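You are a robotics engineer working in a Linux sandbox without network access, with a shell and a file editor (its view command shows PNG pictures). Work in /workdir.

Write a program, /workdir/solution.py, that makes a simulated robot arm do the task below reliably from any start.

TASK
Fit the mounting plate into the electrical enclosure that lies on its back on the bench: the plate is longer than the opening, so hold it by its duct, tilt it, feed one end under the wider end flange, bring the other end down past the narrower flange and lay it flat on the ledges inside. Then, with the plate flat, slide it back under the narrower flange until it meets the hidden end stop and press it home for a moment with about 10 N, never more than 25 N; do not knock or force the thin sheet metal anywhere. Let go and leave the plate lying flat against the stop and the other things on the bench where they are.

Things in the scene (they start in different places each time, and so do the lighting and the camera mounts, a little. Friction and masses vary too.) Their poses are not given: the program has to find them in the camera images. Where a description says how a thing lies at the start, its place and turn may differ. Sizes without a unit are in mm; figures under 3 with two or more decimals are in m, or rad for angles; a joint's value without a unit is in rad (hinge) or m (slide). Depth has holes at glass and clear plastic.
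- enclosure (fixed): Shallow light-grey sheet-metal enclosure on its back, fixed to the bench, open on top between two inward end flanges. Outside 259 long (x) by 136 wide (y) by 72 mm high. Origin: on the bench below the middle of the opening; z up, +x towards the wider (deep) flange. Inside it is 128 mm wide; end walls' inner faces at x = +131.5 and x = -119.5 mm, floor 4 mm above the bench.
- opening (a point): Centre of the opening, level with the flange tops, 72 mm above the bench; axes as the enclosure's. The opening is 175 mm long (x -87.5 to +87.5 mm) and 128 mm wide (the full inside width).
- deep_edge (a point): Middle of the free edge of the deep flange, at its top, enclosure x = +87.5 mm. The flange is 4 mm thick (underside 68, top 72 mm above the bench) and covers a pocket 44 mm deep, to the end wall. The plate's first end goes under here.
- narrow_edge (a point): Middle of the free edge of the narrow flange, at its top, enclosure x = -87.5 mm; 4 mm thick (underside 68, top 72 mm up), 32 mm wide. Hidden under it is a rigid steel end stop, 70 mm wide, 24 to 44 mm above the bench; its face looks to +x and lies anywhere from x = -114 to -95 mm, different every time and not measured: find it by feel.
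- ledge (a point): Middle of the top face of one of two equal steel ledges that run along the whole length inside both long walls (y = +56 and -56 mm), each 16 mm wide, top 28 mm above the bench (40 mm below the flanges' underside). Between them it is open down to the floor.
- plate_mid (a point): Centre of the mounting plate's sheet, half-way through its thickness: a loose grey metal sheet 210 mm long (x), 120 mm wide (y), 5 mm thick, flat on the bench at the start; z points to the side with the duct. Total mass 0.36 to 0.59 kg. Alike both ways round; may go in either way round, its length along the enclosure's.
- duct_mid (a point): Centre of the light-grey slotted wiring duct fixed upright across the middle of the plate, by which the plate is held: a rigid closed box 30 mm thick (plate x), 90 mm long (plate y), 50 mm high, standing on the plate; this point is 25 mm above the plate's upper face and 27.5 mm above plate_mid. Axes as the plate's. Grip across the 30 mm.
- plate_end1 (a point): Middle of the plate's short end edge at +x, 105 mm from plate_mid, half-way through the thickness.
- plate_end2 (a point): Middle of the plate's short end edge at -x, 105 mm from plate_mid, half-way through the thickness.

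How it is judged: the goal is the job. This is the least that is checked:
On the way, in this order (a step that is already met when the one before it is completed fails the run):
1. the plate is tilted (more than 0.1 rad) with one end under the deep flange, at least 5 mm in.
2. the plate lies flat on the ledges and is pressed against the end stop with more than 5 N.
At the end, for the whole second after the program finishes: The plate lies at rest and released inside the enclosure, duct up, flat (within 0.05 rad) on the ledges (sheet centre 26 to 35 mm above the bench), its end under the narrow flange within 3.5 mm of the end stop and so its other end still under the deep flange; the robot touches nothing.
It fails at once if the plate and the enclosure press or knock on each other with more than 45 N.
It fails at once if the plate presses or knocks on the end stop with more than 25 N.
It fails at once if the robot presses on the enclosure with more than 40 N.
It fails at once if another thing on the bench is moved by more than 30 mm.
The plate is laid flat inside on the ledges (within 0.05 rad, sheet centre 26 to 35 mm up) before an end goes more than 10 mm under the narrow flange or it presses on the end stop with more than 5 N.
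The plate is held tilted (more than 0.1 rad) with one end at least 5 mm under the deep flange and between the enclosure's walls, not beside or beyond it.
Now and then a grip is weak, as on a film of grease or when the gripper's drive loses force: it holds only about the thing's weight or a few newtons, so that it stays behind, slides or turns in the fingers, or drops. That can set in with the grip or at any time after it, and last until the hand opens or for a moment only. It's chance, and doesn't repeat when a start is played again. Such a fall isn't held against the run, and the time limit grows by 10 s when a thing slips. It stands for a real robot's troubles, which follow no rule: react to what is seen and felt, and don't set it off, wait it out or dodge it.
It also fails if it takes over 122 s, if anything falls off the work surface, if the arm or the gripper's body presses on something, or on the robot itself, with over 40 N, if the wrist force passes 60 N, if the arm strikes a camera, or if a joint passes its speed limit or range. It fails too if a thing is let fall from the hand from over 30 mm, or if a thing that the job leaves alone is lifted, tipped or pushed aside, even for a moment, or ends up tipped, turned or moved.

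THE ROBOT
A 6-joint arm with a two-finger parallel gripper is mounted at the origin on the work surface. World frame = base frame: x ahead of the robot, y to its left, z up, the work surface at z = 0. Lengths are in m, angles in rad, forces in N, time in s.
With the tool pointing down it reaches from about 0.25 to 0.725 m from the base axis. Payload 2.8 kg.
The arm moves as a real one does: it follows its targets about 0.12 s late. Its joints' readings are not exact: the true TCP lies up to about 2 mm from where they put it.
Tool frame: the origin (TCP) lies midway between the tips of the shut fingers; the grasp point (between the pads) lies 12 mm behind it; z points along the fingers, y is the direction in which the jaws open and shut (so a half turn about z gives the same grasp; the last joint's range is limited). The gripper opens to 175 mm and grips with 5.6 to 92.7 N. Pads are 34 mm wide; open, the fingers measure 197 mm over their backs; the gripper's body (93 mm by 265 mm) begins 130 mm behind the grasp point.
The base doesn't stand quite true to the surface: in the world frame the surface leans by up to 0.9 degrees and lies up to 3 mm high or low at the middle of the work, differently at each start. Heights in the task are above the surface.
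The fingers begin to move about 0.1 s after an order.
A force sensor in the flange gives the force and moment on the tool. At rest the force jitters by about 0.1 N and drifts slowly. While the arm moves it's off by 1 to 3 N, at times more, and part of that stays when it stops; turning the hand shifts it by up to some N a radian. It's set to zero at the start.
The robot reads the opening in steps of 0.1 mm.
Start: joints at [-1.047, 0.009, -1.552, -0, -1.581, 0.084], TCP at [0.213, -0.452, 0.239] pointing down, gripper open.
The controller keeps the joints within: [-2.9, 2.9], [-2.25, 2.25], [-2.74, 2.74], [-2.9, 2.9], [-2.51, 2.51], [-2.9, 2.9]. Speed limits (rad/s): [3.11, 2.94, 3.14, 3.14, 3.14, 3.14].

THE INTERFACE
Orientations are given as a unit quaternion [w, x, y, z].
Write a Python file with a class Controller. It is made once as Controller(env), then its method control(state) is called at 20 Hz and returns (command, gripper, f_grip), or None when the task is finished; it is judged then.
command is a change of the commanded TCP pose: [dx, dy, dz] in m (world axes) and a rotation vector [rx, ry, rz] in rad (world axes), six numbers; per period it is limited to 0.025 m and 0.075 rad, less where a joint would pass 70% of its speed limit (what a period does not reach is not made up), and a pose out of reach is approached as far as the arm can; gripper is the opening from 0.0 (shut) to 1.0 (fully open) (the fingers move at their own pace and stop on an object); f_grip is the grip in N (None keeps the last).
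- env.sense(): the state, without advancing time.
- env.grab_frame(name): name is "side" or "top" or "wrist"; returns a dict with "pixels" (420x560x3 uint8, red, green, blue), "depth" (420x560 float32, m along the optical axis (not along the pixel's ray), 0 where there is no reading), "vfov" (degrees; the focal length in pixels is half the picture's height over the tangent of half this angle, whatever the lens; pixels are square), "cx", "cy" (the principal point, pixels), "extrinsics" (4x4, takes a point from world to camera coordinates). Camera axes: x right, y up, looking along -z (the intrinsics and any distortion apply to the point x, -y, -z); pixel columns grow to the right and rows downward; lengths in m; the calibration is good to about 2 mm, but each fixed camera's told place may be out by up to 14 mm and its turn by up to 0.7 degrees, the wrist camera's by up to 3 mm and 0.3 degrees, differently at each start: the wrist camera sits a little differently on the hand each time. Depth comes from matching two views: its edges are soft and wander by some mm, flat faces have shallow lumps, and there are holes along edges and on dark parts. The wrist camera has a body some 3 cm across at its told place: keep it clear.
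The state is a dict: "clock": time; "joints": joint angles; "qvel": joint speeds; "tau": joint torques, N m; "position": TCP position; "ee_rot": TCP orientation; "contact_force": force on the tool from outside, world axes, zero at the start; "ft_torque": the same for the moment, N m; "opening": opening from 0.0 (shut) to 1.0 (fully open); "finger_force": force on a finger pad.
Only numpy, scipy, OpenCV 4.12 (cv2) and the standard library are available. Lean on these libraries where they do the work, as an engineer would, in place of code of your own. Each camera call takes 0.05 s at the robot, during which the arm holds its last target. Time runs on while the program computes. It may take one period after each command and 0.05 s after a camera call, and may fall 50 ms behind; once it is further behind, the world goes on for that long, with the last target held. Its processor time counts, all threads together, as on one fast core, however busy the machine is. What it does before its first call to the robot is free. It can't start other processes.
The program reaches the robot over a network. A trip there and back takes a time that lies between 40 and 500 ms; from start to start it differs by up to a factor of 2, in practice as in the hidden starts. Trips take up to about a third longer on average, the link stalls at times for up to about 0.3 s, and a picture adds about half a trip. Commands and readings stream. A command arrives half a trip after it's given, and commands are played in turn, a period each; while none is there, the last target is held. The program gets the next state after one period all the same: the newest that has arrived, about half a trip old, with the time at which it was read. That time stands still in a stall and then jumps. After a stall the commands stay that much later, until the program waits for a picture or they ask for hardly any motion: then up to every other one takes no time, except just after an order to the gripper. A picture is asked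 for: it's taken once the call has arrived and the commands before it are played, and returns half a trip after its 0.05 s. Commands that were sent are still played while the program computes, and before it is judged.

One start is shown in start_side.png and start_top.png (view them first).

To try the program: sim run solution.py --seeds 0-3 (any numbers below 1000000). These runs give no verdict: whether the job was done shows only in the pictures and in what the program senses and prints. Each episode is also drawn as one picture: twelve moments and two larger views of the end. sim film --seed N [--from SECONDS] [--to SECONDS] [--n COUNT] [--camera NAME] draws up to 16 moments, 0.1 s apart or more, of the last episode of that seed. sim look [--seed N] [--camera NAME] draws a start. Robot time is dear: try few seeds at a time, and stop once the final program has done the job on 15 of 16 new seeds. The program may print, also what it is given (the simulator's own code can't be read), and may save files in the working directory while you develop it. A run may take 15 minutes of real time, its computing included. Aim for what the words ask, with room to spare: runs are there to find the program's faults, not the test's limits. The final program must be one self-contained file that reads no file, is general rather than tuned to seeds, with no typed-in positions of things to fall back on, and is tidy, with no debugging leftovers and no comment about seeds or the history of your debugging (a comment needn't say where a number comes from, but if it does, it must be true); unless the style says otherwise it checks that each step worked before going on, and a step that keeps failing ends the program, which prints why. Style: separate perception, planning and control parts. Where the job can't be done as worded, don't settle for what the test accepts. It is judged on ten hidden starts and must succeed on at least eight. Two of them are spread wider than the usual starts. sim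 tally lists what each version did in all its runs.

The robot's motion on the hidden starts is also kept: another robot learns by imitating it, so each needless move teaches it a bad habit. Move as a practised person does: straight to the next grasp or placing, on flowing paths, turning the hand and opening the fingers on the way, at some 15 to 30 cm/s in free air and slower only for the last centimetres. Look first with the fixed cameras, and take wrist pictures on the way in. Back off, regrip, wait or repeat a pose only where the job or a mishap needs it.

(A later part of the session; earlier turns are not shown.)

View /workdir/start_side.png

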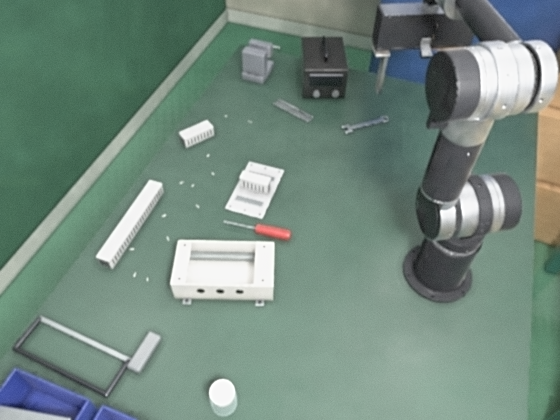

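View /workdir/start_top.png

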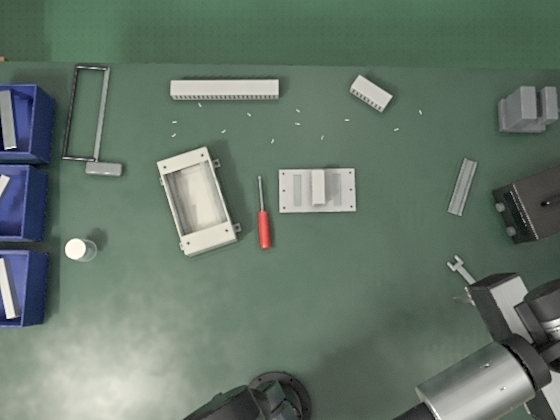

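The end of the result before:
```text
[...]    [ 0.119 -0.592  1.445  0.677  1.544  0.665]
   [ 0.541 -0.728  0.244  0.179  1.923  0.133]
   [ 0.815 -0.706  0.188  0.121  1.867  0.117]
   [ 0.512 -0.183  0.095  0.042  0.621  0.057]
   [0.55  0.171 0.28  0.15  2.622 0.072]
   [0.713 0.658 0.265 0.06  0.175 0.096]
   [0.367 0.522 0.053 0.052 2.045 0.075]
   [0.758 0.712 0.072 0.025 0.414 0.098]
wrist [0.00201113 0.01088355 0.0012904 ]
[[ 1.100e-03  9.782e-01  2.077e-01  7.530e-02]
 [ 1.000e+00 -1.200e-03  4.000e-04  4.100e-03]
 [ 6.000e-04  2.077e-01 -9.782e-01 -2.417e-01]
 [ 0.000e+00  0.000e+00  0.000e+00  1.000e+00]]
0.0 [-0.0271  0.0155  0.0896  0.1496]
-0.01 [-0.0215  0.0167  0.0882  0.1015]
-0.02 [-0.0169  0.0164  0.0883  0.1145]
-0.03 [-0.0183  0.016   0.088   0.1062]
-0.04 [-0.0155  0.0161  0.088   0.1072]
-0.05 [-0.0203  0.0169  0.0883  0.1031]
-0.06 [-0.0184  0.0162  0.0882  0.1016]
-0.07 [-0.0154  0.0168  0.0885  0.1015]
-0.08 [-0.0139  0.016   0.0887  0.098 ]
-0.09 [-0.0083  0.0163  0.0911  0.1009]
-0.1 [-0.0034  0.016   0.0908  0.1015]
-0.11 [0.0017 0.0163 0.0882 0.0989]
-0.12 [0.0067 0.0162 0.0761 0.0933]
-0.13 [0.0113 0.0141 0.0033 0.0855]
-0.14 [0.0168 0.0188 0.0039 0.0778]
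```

```bash
cd /workdir; cat dev/p0.py > dev/x1.py; cat >> dev/x1.py <<'E'
import pickle
def down(yaw): return rz(yaw)@np.diag([1,-1,-1.])
def wrap(a,p=2*np.pi): return (a+p/2)%p-p/2
class Controller:
    def __init__(s,env):
        s.env=env; s.g=s.run(); s.log=[]; s.fr=[]; s.grip=1.; s.T=None
    def control(s,st):
        s.st=st
        if s.T is None: s.T=s.meas()
        s.log.append((st,s.T.copy()))
        r=next(s.g,None)
        if r is None: pickle.dump((s.log,s.fr),open('/workdir/data/x1_%d.pkl'%(abs(s.fr[0][1]['extrinsics'][0,3])*1e7%1e5),'wb'))
        return r
    def meas(s): return pose(Rot.from_quat(s.st['ee_rot'],scalar_first=True).as_matrix(),s.st['position'])
    def step(s,T):
        d=np.r_[T[:3,3]-s.T[:3,3],Rot.from_matrix(T[:3,:3]@s.T[:3,:3].T).as_rotvec()]; s.T=T
        return d,s.grip,50.
    def move(s,T,v=.2):
        A=s.T; r=Rot.from_matrix(T[:3,:3]@A[:3,:3].T).as_rotvec(); d=T[:3,3]-A[:3,3]
        n=int(max(np.linalg.norm(d)/v,np.linalg.norm(r)/.7,.4)*20*1.3)
        for i in range(1,n+1):
            u=.5-.5*np.cos(np.pi*i/n); yield s.step(pose(Rot.from_rotvec(r*u).as_matrix()@A[:3,:3],A[:3,3]+d*u))
    def wait(s,n):
        for i in range(n): yield s.step(s.T)
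    def look(s,n):
        f=s.env.grab_frame(n); s.fr.append((n,f,s.env.sense(),s.T.copy())); return View(f)
    def run(s):
        c,o=coarse(s.look('top')); s.look('side')
        e=min(o,key=lambda q:abs(q[2]-.265)+abs(q[3]-.148)+3*abs(q[5]-.072))
        p=min(o,key=lambda q:abs(q[2]-.09)+abs(q[3]-.031)+3*abs(q[5]-.056))
        az=np.arctan2(p[1],p[0]); yaw=az+wrap(p[4]-az,np.pi)
        s.grip=.45
        yield from s.move(pose(down(yaw),[p[0],p[1],.16])); yield from s.wait(4)
        s.look('wrist')
        yield from s.move(pose(down(yaw),[p[0],p[1],.11])); yield from s.wait(4)
        v=s.look('wrist'); c=bench(v); h=v.P[...,2]-v.P[...,:2]@c[:2]-c[2]
        k=(abs(h-.055)<.006)&(v.depth>0)&(np.hypot(v.P[...,0]-p[0],v.P[...,1]-p[1])<.08)
        k=cv2.morphologyEx(k.astype('uint8'),cv2.MORPH_OPEN,np.ones((5,5)))>0
        (x,y),(a,b),t=cv2.minAreaRect(v.P[k][:,:2].astype('float32'));t=np.radians(t)+(np.pi/2 if a<b else 0)
        print(p[:6],x,y,a,b,t,c); yaw+=wrap(t-yaw,np.pi); z=c@[x,y,1]
        yield from s.move(pose(down(yaw),[x,y,.08]))
        yield from s.move(pose(down(yaw),[x,y,z+.016]),.1); yield from s.wait(2)
        s.grip=0; yield from s.wait(25); s.look('wrist')
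        yield from s.move(pose(down(yaw),[x,y,.14])); yield from s.wait(4); s.look('wrist')
        ey=np.pi+wrap(e[4],np.pi); ex=np.array([np.cos(ey),np.sin(ey),0])
        yaw2=yaw+wrap(ey+np.pi/2-yaw,np.pi); o=np.array([e[0]+x-p[0],e[1]+y-p[1],0])+ex*.006
        tl=Rot.from_rotvec(np.cross([0,0,1],ex)*.3).as_matrix()
        yield from s.move(pose(down(yaw2),o+[0,0,.15])); yield from s.wait(4); s.look('wrist')
        yield from s.move(pose(tl@down(yaw2),o+[0,0,.135]-ex*.015)); yield from s.wait(4); s.look('wrist')
        yield from s.move(pose(tl@down(yaw2),o+[0,0,.135]-ex*.015-down(yaw2)[:,0]*.03)); yield from s.wait(4); s.look('wrist')
        yield from s.move(pose(down(yaw),[x,y,.14]))
        yield from s.move(pose(down(yaw),[x,y,z+.019])); yield from s.wait(10)
        f0=s.st['contact_force']
        for i in range(150):
            yield s.step(pose(s.T[:3,:3],s.T[:3,3]-[0,0,.0001]))
            if s.st['contact_force'][2]-f0[2]>14: break
        yield from s.wait(20)
        s.grip=.45; yield from s.wait(20)
E
sim run dev/x1.py --seeds 0-1; ls data pics
```

```text
seed 0: ran (24.96 s)
  peaks (forces smoothed over 0.04 s; joint_speed as a share of its limit): {'wrist_N': 17.42, 'joint_speed': 0.24}
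  printed:
    (0.5236203074455261, -0.17699825763702393, 0.09319771081209183, 0.03182055056095123, np.float64(0.6665919505869506), np.float64(0.05732031909324637)) 0.5160137414932251 -0.1833493709564209 0.09319189190864563 0.032190047204494476 0.6991474304374881 [-0.00795326  0.00906754  0.0055014 ]
seed 1: ran (31.57 s)
  peaks (forces smoothed over 0.04 s; joint_speed as a share of its limit): {'wrist_N': 8.41, 'joint_speed': 0.21}
  printed:
    (0.5693512558937073, 0.2030012458562851, 0.08732376992702484, 0.030827315524220467, np.float64(0.19822488895472543), np.float64(0.05552955166489787)) 0.5820624828338623 0.18179549276828766 0.09156428277492523 0.03167321905493736 0.16377052531269112 [-0.01670225 -0.00226289  0.00795642]
seed 0 drawn, picture: /workdir/pics/film_4_0.png
seed 1 drawn, picture: /workdir/pics/film_4_1.png
2 run
data:
g_46287.pkl
g_70045.pkl
x1_46287.pkl
x1_70045.pkl

pics:
d.png
film_4_0.png
film_4_1.png
look_1.png
look_2.png
look_3.png
look_4.png
look_5.png
look_6.png
look_7.png
look_8.png
look_9.png
m.png
```

```bash
cd /workdir; python3 -c "
import cv2,numpy as np,pickle,glob
for j,g in enumerate(sorted(glob.glob('data/x1*'))):
    log,fr=pickle.load(open(g,'rb'))
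    I=[f[1]['pixels'][...,::-1] for f in fr[2:]]
    H=[]
    for f in (fr[3],fr[7]):
        D=f[1]['depth'];c=cv2.applyColorMap(np.clip((D-.18)/.22*255,0,255).astype('uint8'),cv2.COLORMAP_TURBO);c[D==0]=0;H.append(c)
    I+=H
    cv2.imwrite(f'pics/w{j}.png',np.vstack([np.hstack(I[i:i+3]) for i in (0,3,6)]))
    np.set_printoptions(suppress=True,linewidth=200,precision=2)
    for st,T in (log[::6]+log[-110::3] if j==0 else log[-60::4]): print(round(st['clock'],2),T[:3,3]*1e3,(st['position']-T[:3,3])*1e3,st['contact_force'],st['ft_torque'],round(st['opening']*175,1),round(st['finger_force'],1))
"
```

View /workdir/pics/w0.png

View /workdir/pics/w1.png

```text
0.0 [ 212.87 -452.34  238.25] [0. 0. 0.] [0. 0. 0.] [-0. -0.  0.] 175.0 0.0
1.02 [ 219.16 -446.76  236.67] [-6.26 -5.62  1.64] [ 0.39  0.03 -0.27] [-0. -0.  0.] 175.0 0.0
1.32 [ 237.53 -430.49  232.04] [-21.49 -19.36   6.08] [-1.23 -0.02  0.07] [ 0.    0.07 -0.01] 124.8 0.0
1.62 [ 266.5  -404.82  224.75] [-34.99 -31.07   9.2 ] [-1.24 -0.02  0.22] [-0.02  0.05  0.  ] 79.2 0.0
1.92 [ 303.7  -371.86  215.38] [-45.79 -40.72  11.91] [-1.57 -0.15  0.2 ] [-0.01  0.09  0.01] 78.8 0.0
2.23 [ 346.13 -334.26  204.7 ] [-52.07 -46.26  13.58] [-4.28 -0.46  0.22] [-0.02  0.14  0.02] 78.8 0.0
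2.52 [ 390.36 -295.08  193.56] [-54.87 -48.86  15.3 ] [-5.78 -1.17 -0.14] [-0.03  0.18  0.03] 78.8 0.0
2.83 [ 432.79 -257.48  182.87] [-53.46 -47.21  15.64] [-6.41 -1.67  0.35] [-0.07  0.21  0.04] 78.8 0.0
3.12 [ 469.99 -224.51  173.5 ] [-49.87 -42.23  12.98] [-6.91 -3.18 -0.48] [-0.11  0.25  0.07] 78.8 0.0
3.42 [ 498.95 -198.85  166.21] [-39.99 -33.37  10.49] [-8.52 -4.66  0.04] [-0.15  0.26  0.09] 78.8 0.0
3.73 [ 517.33 -182.57  161.58] [-26.16 -21.02   6.97] [-8.88 -5.82 -0.26] [-0.18  0.27  0.09] 78.8 0.0
4.03 [ 523.62 -177.    160.  ] [-10.46  -8.53   3.01] [-8.27 -5.81 -0.13] [-0.19  0.25  0.1 ] 78.8 0.0
4.77 [ 523.62 -177.    155.23] [-0.11 -0.35  5.23] [-8.71 -7.2  -0.57] [-0.25  0.29  0.11] 78.8 0.0
5.07 [ 523.62 -177.    114.77] [ 1.69 -0.67 44.7 ] [-8.1  -7.4   1.28] [-0.25  0.26  0.09] 78.8 0.0
5.37 [ 523.62 -177.    110.  ] [-0.12 -0.09 11.92] [-8.25 -6.87 -0.59] [-0.22  0.29  0.1 ] 78.8 0.0
6.09 [ 518.64 -181.16   90.36] [ 4.98  4.03 19.57] [-8.19 -7.22 -0.07] [-0.26  0.28  0.1 ] 78.8 0.0
6.39 [ 516.01 -183.35   77.55] [ 5.27  4.95 20.19] [-8.07 -7.22  0.38] [-0.23  0.28  0.1 ] 78.8 0.0
6.68 [ 516.01 -183.35   47.87] [-0.11  0.22 32.05] [-7.99 -7.05  0.15] [-0.25  0.3   0.1 ] 78.8 0.0
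6.99 [ 516.01 -183.35   18.18] [ 0.15 -0.02 38.43] [-8.05 -7.12  0.26] [-0.24  0.3   0.11] 78.8 0.0
7.29 [ 516.01 -183.35   15.73] [-0.53  0.17  7.4 ] [-8.66 -7.24 -1.04] [-0.26  0.28  0.1 ] 78.8 0.0
7.59 [ 516.01 -183.35   15.73] [-0.03 -0.15  0.21] [-7.92 -7.11 -0.23] [-0.25  0.27  0.1 ] 75.8 0.0
7.9 [ 516.01 -183.35   15.73] [ 0.08 -0.06  0.21] [-8.32 -7.1   1.9 ] [0.21 0.69 0.11] 29.8 50.0
8.18 [ 516.01 -183.35   15.73] [ 0.06 -0.05  0.18] [-8.09 -7.33  2.12] [0.23 0.68 0.11] 29.8 50.0
8.94 [ 516.01 -183.35   16.93] [ 0.07 -0.04 -1.02] [-7.42 -7.28  3.54] [0.23 0.55 0.11] 29.8 50.0
9.23 [ 516.01 -183.35   65.75] [  0.07  -0.03 -49.84] [-7.67 -7.26  3.11] [0.21 0.55 0.11] 29.8 50.0
9.53 [ 516.01 -183.35  129.53] [ -1.74   0.45 -79.29] [-7.44 -7.26 -6.47] [-0.27  0.22  0.11] 29.8 49.9
9.84 [ 516.01 -183.35  140.  ] [ -1.26   0.34 -33.09] [-8.84 -6.8  -5.5 ] [-0.21  0.4   0.1 ] 29.8 49.9
10.57 [ 516.97 -173.04  140.29] [ -1.09 -10.28  -0.23] [-8.23 -7.16 -5.42] [-0.24  0.29  0.1 ] 29.8 49.9
10.88 [ 520.48 -135.27  141.35] [ -2.96 -43.57  -0.04] [-8.25 -8.47 -4.92] [-0.41  0.27  0.1 ] 29.8 49.9
11.18 [525.99 -75.9  143.01] [ -6.22 -69.44  -1.38] [-9.18 -8.1  -5.59] [-0.36  0.31  0.1 ] 29.8 49.9
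11.47 [532.6   -4.74 145.  ] [ -7.33 -85.13  -1.75] [-7.97 -8.4  -6.83] [-0.34  0.29  0.11] 29.8 49.9
11.76 [539.21  66.42 146.99] [ -9.12 -90.91  -2.54] [-8.24 -8.96 -5.42] [-0.3   0.31  0.11] 29.8 49.9
12.07 [544.72 125.79 148.65] [ -7.98 -74.17  -0.77] [-7.66 -8.12 -5.35] [-0.28  0.28  0.11] 29.8 49.9
12.38 [548.23 163.56 149.71] [ -5.87 -48.99  -0.14] [-8.03 -8.49 -5.71] [-0.25  0.28  0.12] 29.8 49.9
12.67 [549.19 173.87 150.  ] [ -2.11 -17.33  -0.01] [-8.16 -9.11 -5.56] [-0.24  0.26  0.12] 29.8 49.9
13.41 [551.42 172.56 147.41] [-2.2   0.93  3.  ] [ -7.77 -10.11  -5.28] [-0.34  0.27  0.12] 29.8 49.9
13.71 [561.11 166.9  136.19] [-9.84  4.9  11.89] [-6.45 -9.86 -4.85] [-0.29  0.18  0.11] 29.8 49.9
14.0 [562.14 166.3  135.  ] [-4.44  0.81  2.92] [-7.75 -8.74 -5.55] [0.06 0.93 0.02] 29.8 49.9
14.75 [552.23 149.35 135.  ] [ 9.77 17.42  0.22] [-7.55 -9.76 -6.39] [0.17 1.15 0.  ] 29.8 49.9
15.05 [547.  140.4 135. ] [ 8.27 13.73  0.08] [ -7.58 -10.09  -5.94] [ 0.15  1.18 -0.01] 29.8 49.9
15.78 [546.31 133.21 135.11] [1.09 7.01 0.9 ] [-6.9  -9.54 -6.54] [ 0.17  1.16 -0.  ] 29.8 49.9
16.08 [542.86  97.19 135.67] [ 3.7  40.54 -1.26] [-7.02 -8.5  -6.74] [0.32 1.16 0.04] 29.8 49.9
16.38 [537.16  37.66 136.59] [ 7.16 69.71 -1.2 ] [-7.95 -8.85 -6.51] [0.22 1.06 0.03] 29.8 49.9
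16.68 [530.35 -33.57 137.69] [ 9.18 91.8  -1.72] [-7.83 -8.2  -5.65] [0.12 0.83 0.04] 29.8 49.9
16.99 [ 523.76 -102.41  138.75] [ 8.92 99.1  -0.91] [-7.44 -8.59 -5.39] [0.03 0.72 0.05] 29.8 49.9
17.28 [ 518.71 -155.22  139.57] [ 7.32 81.98 -0.38] [-8.18 -7.53 -5.57] [-0.09  0.58  0.07] 29.8 49.9
17.59 [ 516.19 -181.54  139.97] [ 3.74 45.17  0.04] [-8.44 -7.2  -5.99] [-0.24  0.44  0.08] 29.8 49.9
17.88 [ 516.01 -183.35  119.94] [ 0.51  9.48 20.44] [-7.95 -7.57 -5.47] [-0.34  0.31  0.09] 29.8 49.9
18.18 [ 516.01 -183.35   49.05] [-0.02  0.27 89.12] [-9.06 -7.02 -3.34] [-0.19  0.43  0.09] 29.8 49.9
18.48 [ 516.01 -183.35   18.73] [ 0.44  0.14 64.47] [-8.29 -7.66 -5.56] [-0.25  0.29  0.1 ] 29.8 49.9
18.78 [ 516.01 -183.35   18.73] [-1.31  0.76  5.12] [-8.26 -6.62 -6.91] [-0.24  0.29  0.09] 29.8 49.9
19.09 [ 516.01 -183.35   18.43] [0.44 0.27 0.94] [-8.05 -7.63 -5.26] [-0.25  0.28  0.1 ] 29.8 49.9
19.38 [ 516.01 -183.35   17.83] [0.1  0.02 1.13] [-8.32 -6.95 -5.13] [-0.25  0.3   0.1 ] 29.8 49.9
19.68 [ 516.01 -183.35   17.23] [ 0.22 -0.    1.42] [-8.08 -6.95 -5.1 ] [-0.25  0.29  0.1 ] 29.8 49.9
19.98 [ 516.01 -183.35   16.63] [ 0.22 -0.04  1.42] [-8.29 -7.17 -4.95] [-0.24  0.29  0.1 ] 29.8 49.9
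20.28 [ 516.01 -183.35   16.03] [0.05 0.03 1.04] [-8.36 -7.12 -4.89] [-0.24  0.29  0.09] 29.8 49.9
20.59 [ 516.01 -183.35   15.43] [0.03 0.04 1.01] [-7.51 -7.14 -5.02] [-0.25  0.29  0.1 ] 29.8 49.9
20.88 [ 516.01 -183.35   14.83] [0.02 0.03 1.22] [-8.11 -7.37 -2.17] [-0.06  0.52  0.11] 29.8 49.9
21.18 [ 516.01 -183.35   14.23] [0.1  0.02 1.68] [-10.14  -6.1    7.09] [0.4  1.19 0.15] 29.8 50.0
21.49 [ 516.01 -183.35   13.83] [ 0.22 -0.03  2.08] [-10.88  -5.95  12.61] [0.55 1.44 0.11] 29.8 50.0
21.78 [ 516.01 -183.35   13.83] [ 0.27 -0.05  2.04] [-11.49  -5.86  17.25] [0.66 1.7  0.11] 29.8 50.0
22.09 [ 516.01 -183.35   13.83] [ 0.29 -0.06  2.07] [-11.67  -5.64  17.25] [0.66 1.7  0.11] 29.8 50.0
22.38 [ 516.01 -183.35   13.83] [ 0.3  -0.05  2.06] [-11.6   -5.89  17.19] [0.66 1.7  0.12] 29.8 50.0
22.68 [ 516.01 -183.35   13.83] [ 0.28 -0.07  2.06] [-11.43  -5.64  17.06] [0.66 1.7  0.12] 29.8 50.0
22.99 [ 516.01 -183.35   13.83] [ 0.43 -0.09  0.14] [-8.13 -6.85  0.15] [-0.23  0.28  0.1 ] 74.1 0.0
23.28 [ 516.01 -183.35   13.83] [ 0.42 -0.07  0.11] [-8.13 -7.22  0.36] [-0.24  0.28  0.1 ] 78.8 0.0
17.93 [ 516.01 -183.35  109.68] [ 0.27  5.93 30.62] [-7.99 -7.53 -4.64] [-0.35  0.3   0.09] 29.8 49.9
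18.08 [ 516.01 -183.35   73.03] [-0.01  0.47 66.97] [-7.92 -7.34 -4.81] [-0.32  0.31  0.1 ] 29.8 49.9
18.23 [ 516.01 -183.35   38.8 ] [ 1.04 -0.01 95.6 ] [-8.39 -8.08 -2.32] [-0.27  0.25  0.1 ] 29.8 49.9
18.38 [ 516.01 -183.35   20.06] [ 0.95  0.01 87.41] [-7.4  -6.55 -3.06] [-0.23  0.32  0.1 ] 29.8 49.9
18.52 [ 516.01 -183.35   18.73] [ 0.27  0.19 54.07] [-8.38 -7.28 -4.97] [-0.24  0.29  0.1 ] 29.8 49.9
18.69 [ 516.01 -183.35   18.73] [-0.87  0.62 17.36] [-8.42 -6.99 -7.09] [-0.24  0.29  0.1 ] 29.8 49.9
18.83 [ 516.01 -183.35   18.73] [-1.25  0.75  1.85] [-8.66 -6.43 -7.05] [-0.23  0.32  0.1 ] 29.8 49.9
18.98 [ 516.01 -183.35   18.63] [0.12 0.34 0.7 ] [-8.25 -7.62 -5.24] [-0.26  0.27  0.1 ] 29.8 49.9
19.13 [ 516.01 -183.35   18.33] [0.5  0.25 1.04] [-7.71 -7.07 -5.18] [-0.21  0.27  0.11] 29.8 49.9
19.28 [ 516.01 -183.35   18.03] [0.21 0.09 1.1 ] [-8.38 -7.16 -5.21] [-0.25  0.3   0.1 ] 29.8 49.9
19.43 [ 516.01 -183.35   17.73] [ 0.14 -0.    1.19] [-8.11 -7.09 -5.24] [-0.25  0.29  0.1 ] 29.8 49.9
19.57 [ 516.01 -183.35   17.43] [ 0.17 -0.01  1.31] [-7.87 -6.98 -5.22] [-0.25  0.29  0.1 ] 29.8 49.9
19.73 [ 516.01 -183.35   17.13] [ 0.25 -0.04  1.5 ] [-7.94 -7.04 -4.84] [-0.24  0.29  0.1 ] 29.8 49.9
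19.89 [ 516.01 -183.35   16.83] [ 0.32 -0.04  1.6 ] [-8.11 -6.97 -4.86] [-0.24  0.29  0.1 ] 29.8 49.9
20.02 [ 516.01 -183.35   16.53] [ 0.15 -0.01  1.31] [-8.19 -6.86 -4.85] [-0.24  0.29  0.1 ] 29.8 49.9
20.18 [ 516.01 -183.35   16.23] [0.04 0.02 1.07] [-8.03 -6.81 -5.02] [-0.23  0.29  0.1 ] 29.8 49.9
20.33 [ 516.01 -183.35   15.93] [0.04 0.01 1.06] [-8.08 -6.85 -4.9 ] [-0.23  0.29  0.09] 29.8 49.9
20.48 [ 516.01 -183.35   15.63] [0.02 0.02 1.01] [-7.96 -7.03 -5.09] [-0.24  0.29  0.1 ] 29.8 49.9
20.64 [ 516.01 -183.35   15.33] [0.02 0.01 1.  ] [-7.75 -7.4  -5.07] [-0.25  0.29  0.1 ] 29.8 49.9
20.79 [ 516.01 -183.35   15.03] [0.03 0.02 1.09] [-7.84 -7.38 -3.41] [-0.16  0.41  0.11] 29.8 49.9
20.93 [ 516.01 -183.35   14.73] [0.05 0.01 1.3 ] [-8.3  -7.27 -1.74] [0.   0.63 0.13] 29.8 50.0
21.09 [ 516.01 -183.35   14.43] [0.09 0.02 1.48] [-9.05 -6.97  3.89] [0.26 0.96 0.15] 29.8 50.0
21.24 [ 516.01 -183.35   14.13] [ 0.09 -0.    1.79] [-10.43  -6.34   7.94] [0.44 1.26 0.14] 29.8 50.0
21.38 [ 516.01 -183.35   13.83] [ 0.2  -0.02  2.07] [-10.75  -6.06  11.65] [0.52 1.42 0.12] 29.8 50.0
21.53 [ 516.01 -183.35   13.83] [ 0.2  -0.04  2.07] [-11.06  -5.73  12.96] [0.57 1.5  0.12] 29.8 50.0
21.68 [ 516.01 -183.35   13.83] [ 0.31 -0.06  2.07] [-11.57  -5.71  16.91] [0.66 1.69 0.11] 29.8 50.0
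21.84 [ 516.01 -183.35   13.83] [ 0.29 -0.07  2.07] [-11.57  -5.72  17.21] [0.66 1.7  0.11] 29.8 50.0
21.98 [ 516.01 -183.35   13.83] [ 0.29 -0.06  2.06] [-11.7   -5.68  17.26] [0.66 1.7  0.11] 29.8 50.0
22.13 [ 516.01 -183.35   13.83] [ 0.29 -0.06  2.07] [-11.69  -5.74  17.27] [0.66 1.7  0.11] 29.8 50.0
22.28 [ 516.01 -183.35   13.83] [ 0.31 -0.09  2.08] [-11.49  -5.77  17.08] [0.66 1.7  0.11] 29.8 50.0
22.43 [ 516.01 -183.35   13.83] [ 0.3  -0.04  2.06] [-11.45  -5.54  17.42] [0.66 1.71 0.11] 29.8 50.0
22.58 [ 516.01 -183.35   13.83] [ 0.29 -0.05  2.05] [-11.54  -5.62  17.12] [0.66 1.7  0.11] 29.8 50.0
22.73 [ 516.01 -183.35   13.83] [ 0.3  -0.04  2.06] [-11.85  -5.34  17.21] [0.65 1.7  0.11] 29.8 50.0
22.88 [ 516.01 -183.35   13.83] [ 0.76 -0.18  0.61] [-8.28 -6.52 -0.19] [-0.22  0.31  0.1 ] 51.3 0.0
23.03 [ 516.01 -183.35   13.83] [ 0.43 -0.07  0.11] [-8.23 -7.06  0.27] [-0.24  0.28  0.1 ] 76.8 0.0
23.18 [ 516.01 -183.35   13.83] [ 0.41 -0.08  0.11] [-8.34 -7.12  0.42] [-0.24  0.28  0.1 ] 78.7 0.0
23.33 [ 516.01 -183.35   13.83] [ 0.44 -0.1   0.13] [-8.15 -6.98  0.27] [-0.24  0.28  0.1 ] 78.8 0.0
27.07 [582.06 181.8    3.72] [1.62 0.1  2.78] [2.45 3.19 7.89] [-0.71 -0.16  0.09] 29.8 50.0
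27.28 [582.06 181.8    3.32] [1.63 0.09 2.77] [2.14 2.64 7.78] [-0.7  -0.17  0.09] 29.8 50.0
27.48 [582.06 181.8    2.92] [1.61 0.08 2.76] [2.29 3.09 8.01] [-0.7  -0.16  0.09] 29.8 50.0
27.68 [582.06 181.8    2.52] [1.62 0.08 2.77] [2.36 2.72 7.86] [-0.69 -0.17  0.09] 29.8 50.0
27.88 [582.06 181.8    2.12] [1.61 0.09 2.74] [2.58 3.18 8.03] [-0.7  -0.16  0.08] 29.8 50.0
28.08 [582.06 181.8    1.82] [1.63 0.12 2.68] [2.39 3.23 8.05] [-0.69 -0.17  0.09] 29.8 50.0
28.28 [582.06 181.8    1.82] [1.59 0.07 2.23] [2.62 3.06 7.94] [-0.69 -0.16  0.09] 29.8 50.0
28.48 [582.06 181.8    1.82] [1.6  0.08 2.04] [2.65 2.97 7.98] [-0.68 -0.17  0.09] 29.8 50.0
28.68 [582.06 181.8    1.82] [1.62 0.09 2.05] [2.53 2.97 7.98] [-0.68 -0.16  0.09] 29.8 50.0
28.88 [582.06 181.8    1.82] [1.62 0.09 2.06] [2.35 2.92 7.81] [-0.68 -0.16  0.09] 29.8 50.0
29.07 [582.06 181.8    1.82] [1.6  0.07 2.03] [2.56 3.13 7.96] [-0.68 -0.17  0.09] 29.8 50.0
29.28 [582.06 181.8    1.82] [1.62 0.08 2.05] [2.66 3.11 7.87] [-0.68 -0.17  0.09] 29.8 50.0
29.48 [582.06 181.8    1.82] [ 0.83 -0.1   1.04] [0.84 8.35 7.33] [0.64 0.28 0.08] 49.3 3.8
29.68 [582.06 181.8    1.82] [ 0.81 -0.05  1.02] [2.03 7.93 7.84] [0.52 0.11 0.09] 77.9 3.9
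29.88 [582.06 181.8    1.82] [ 0.81 -0.03  1.04] [1.73 7.99 7.79] [0.54 0.12 0.08] 78.7 3.9
```

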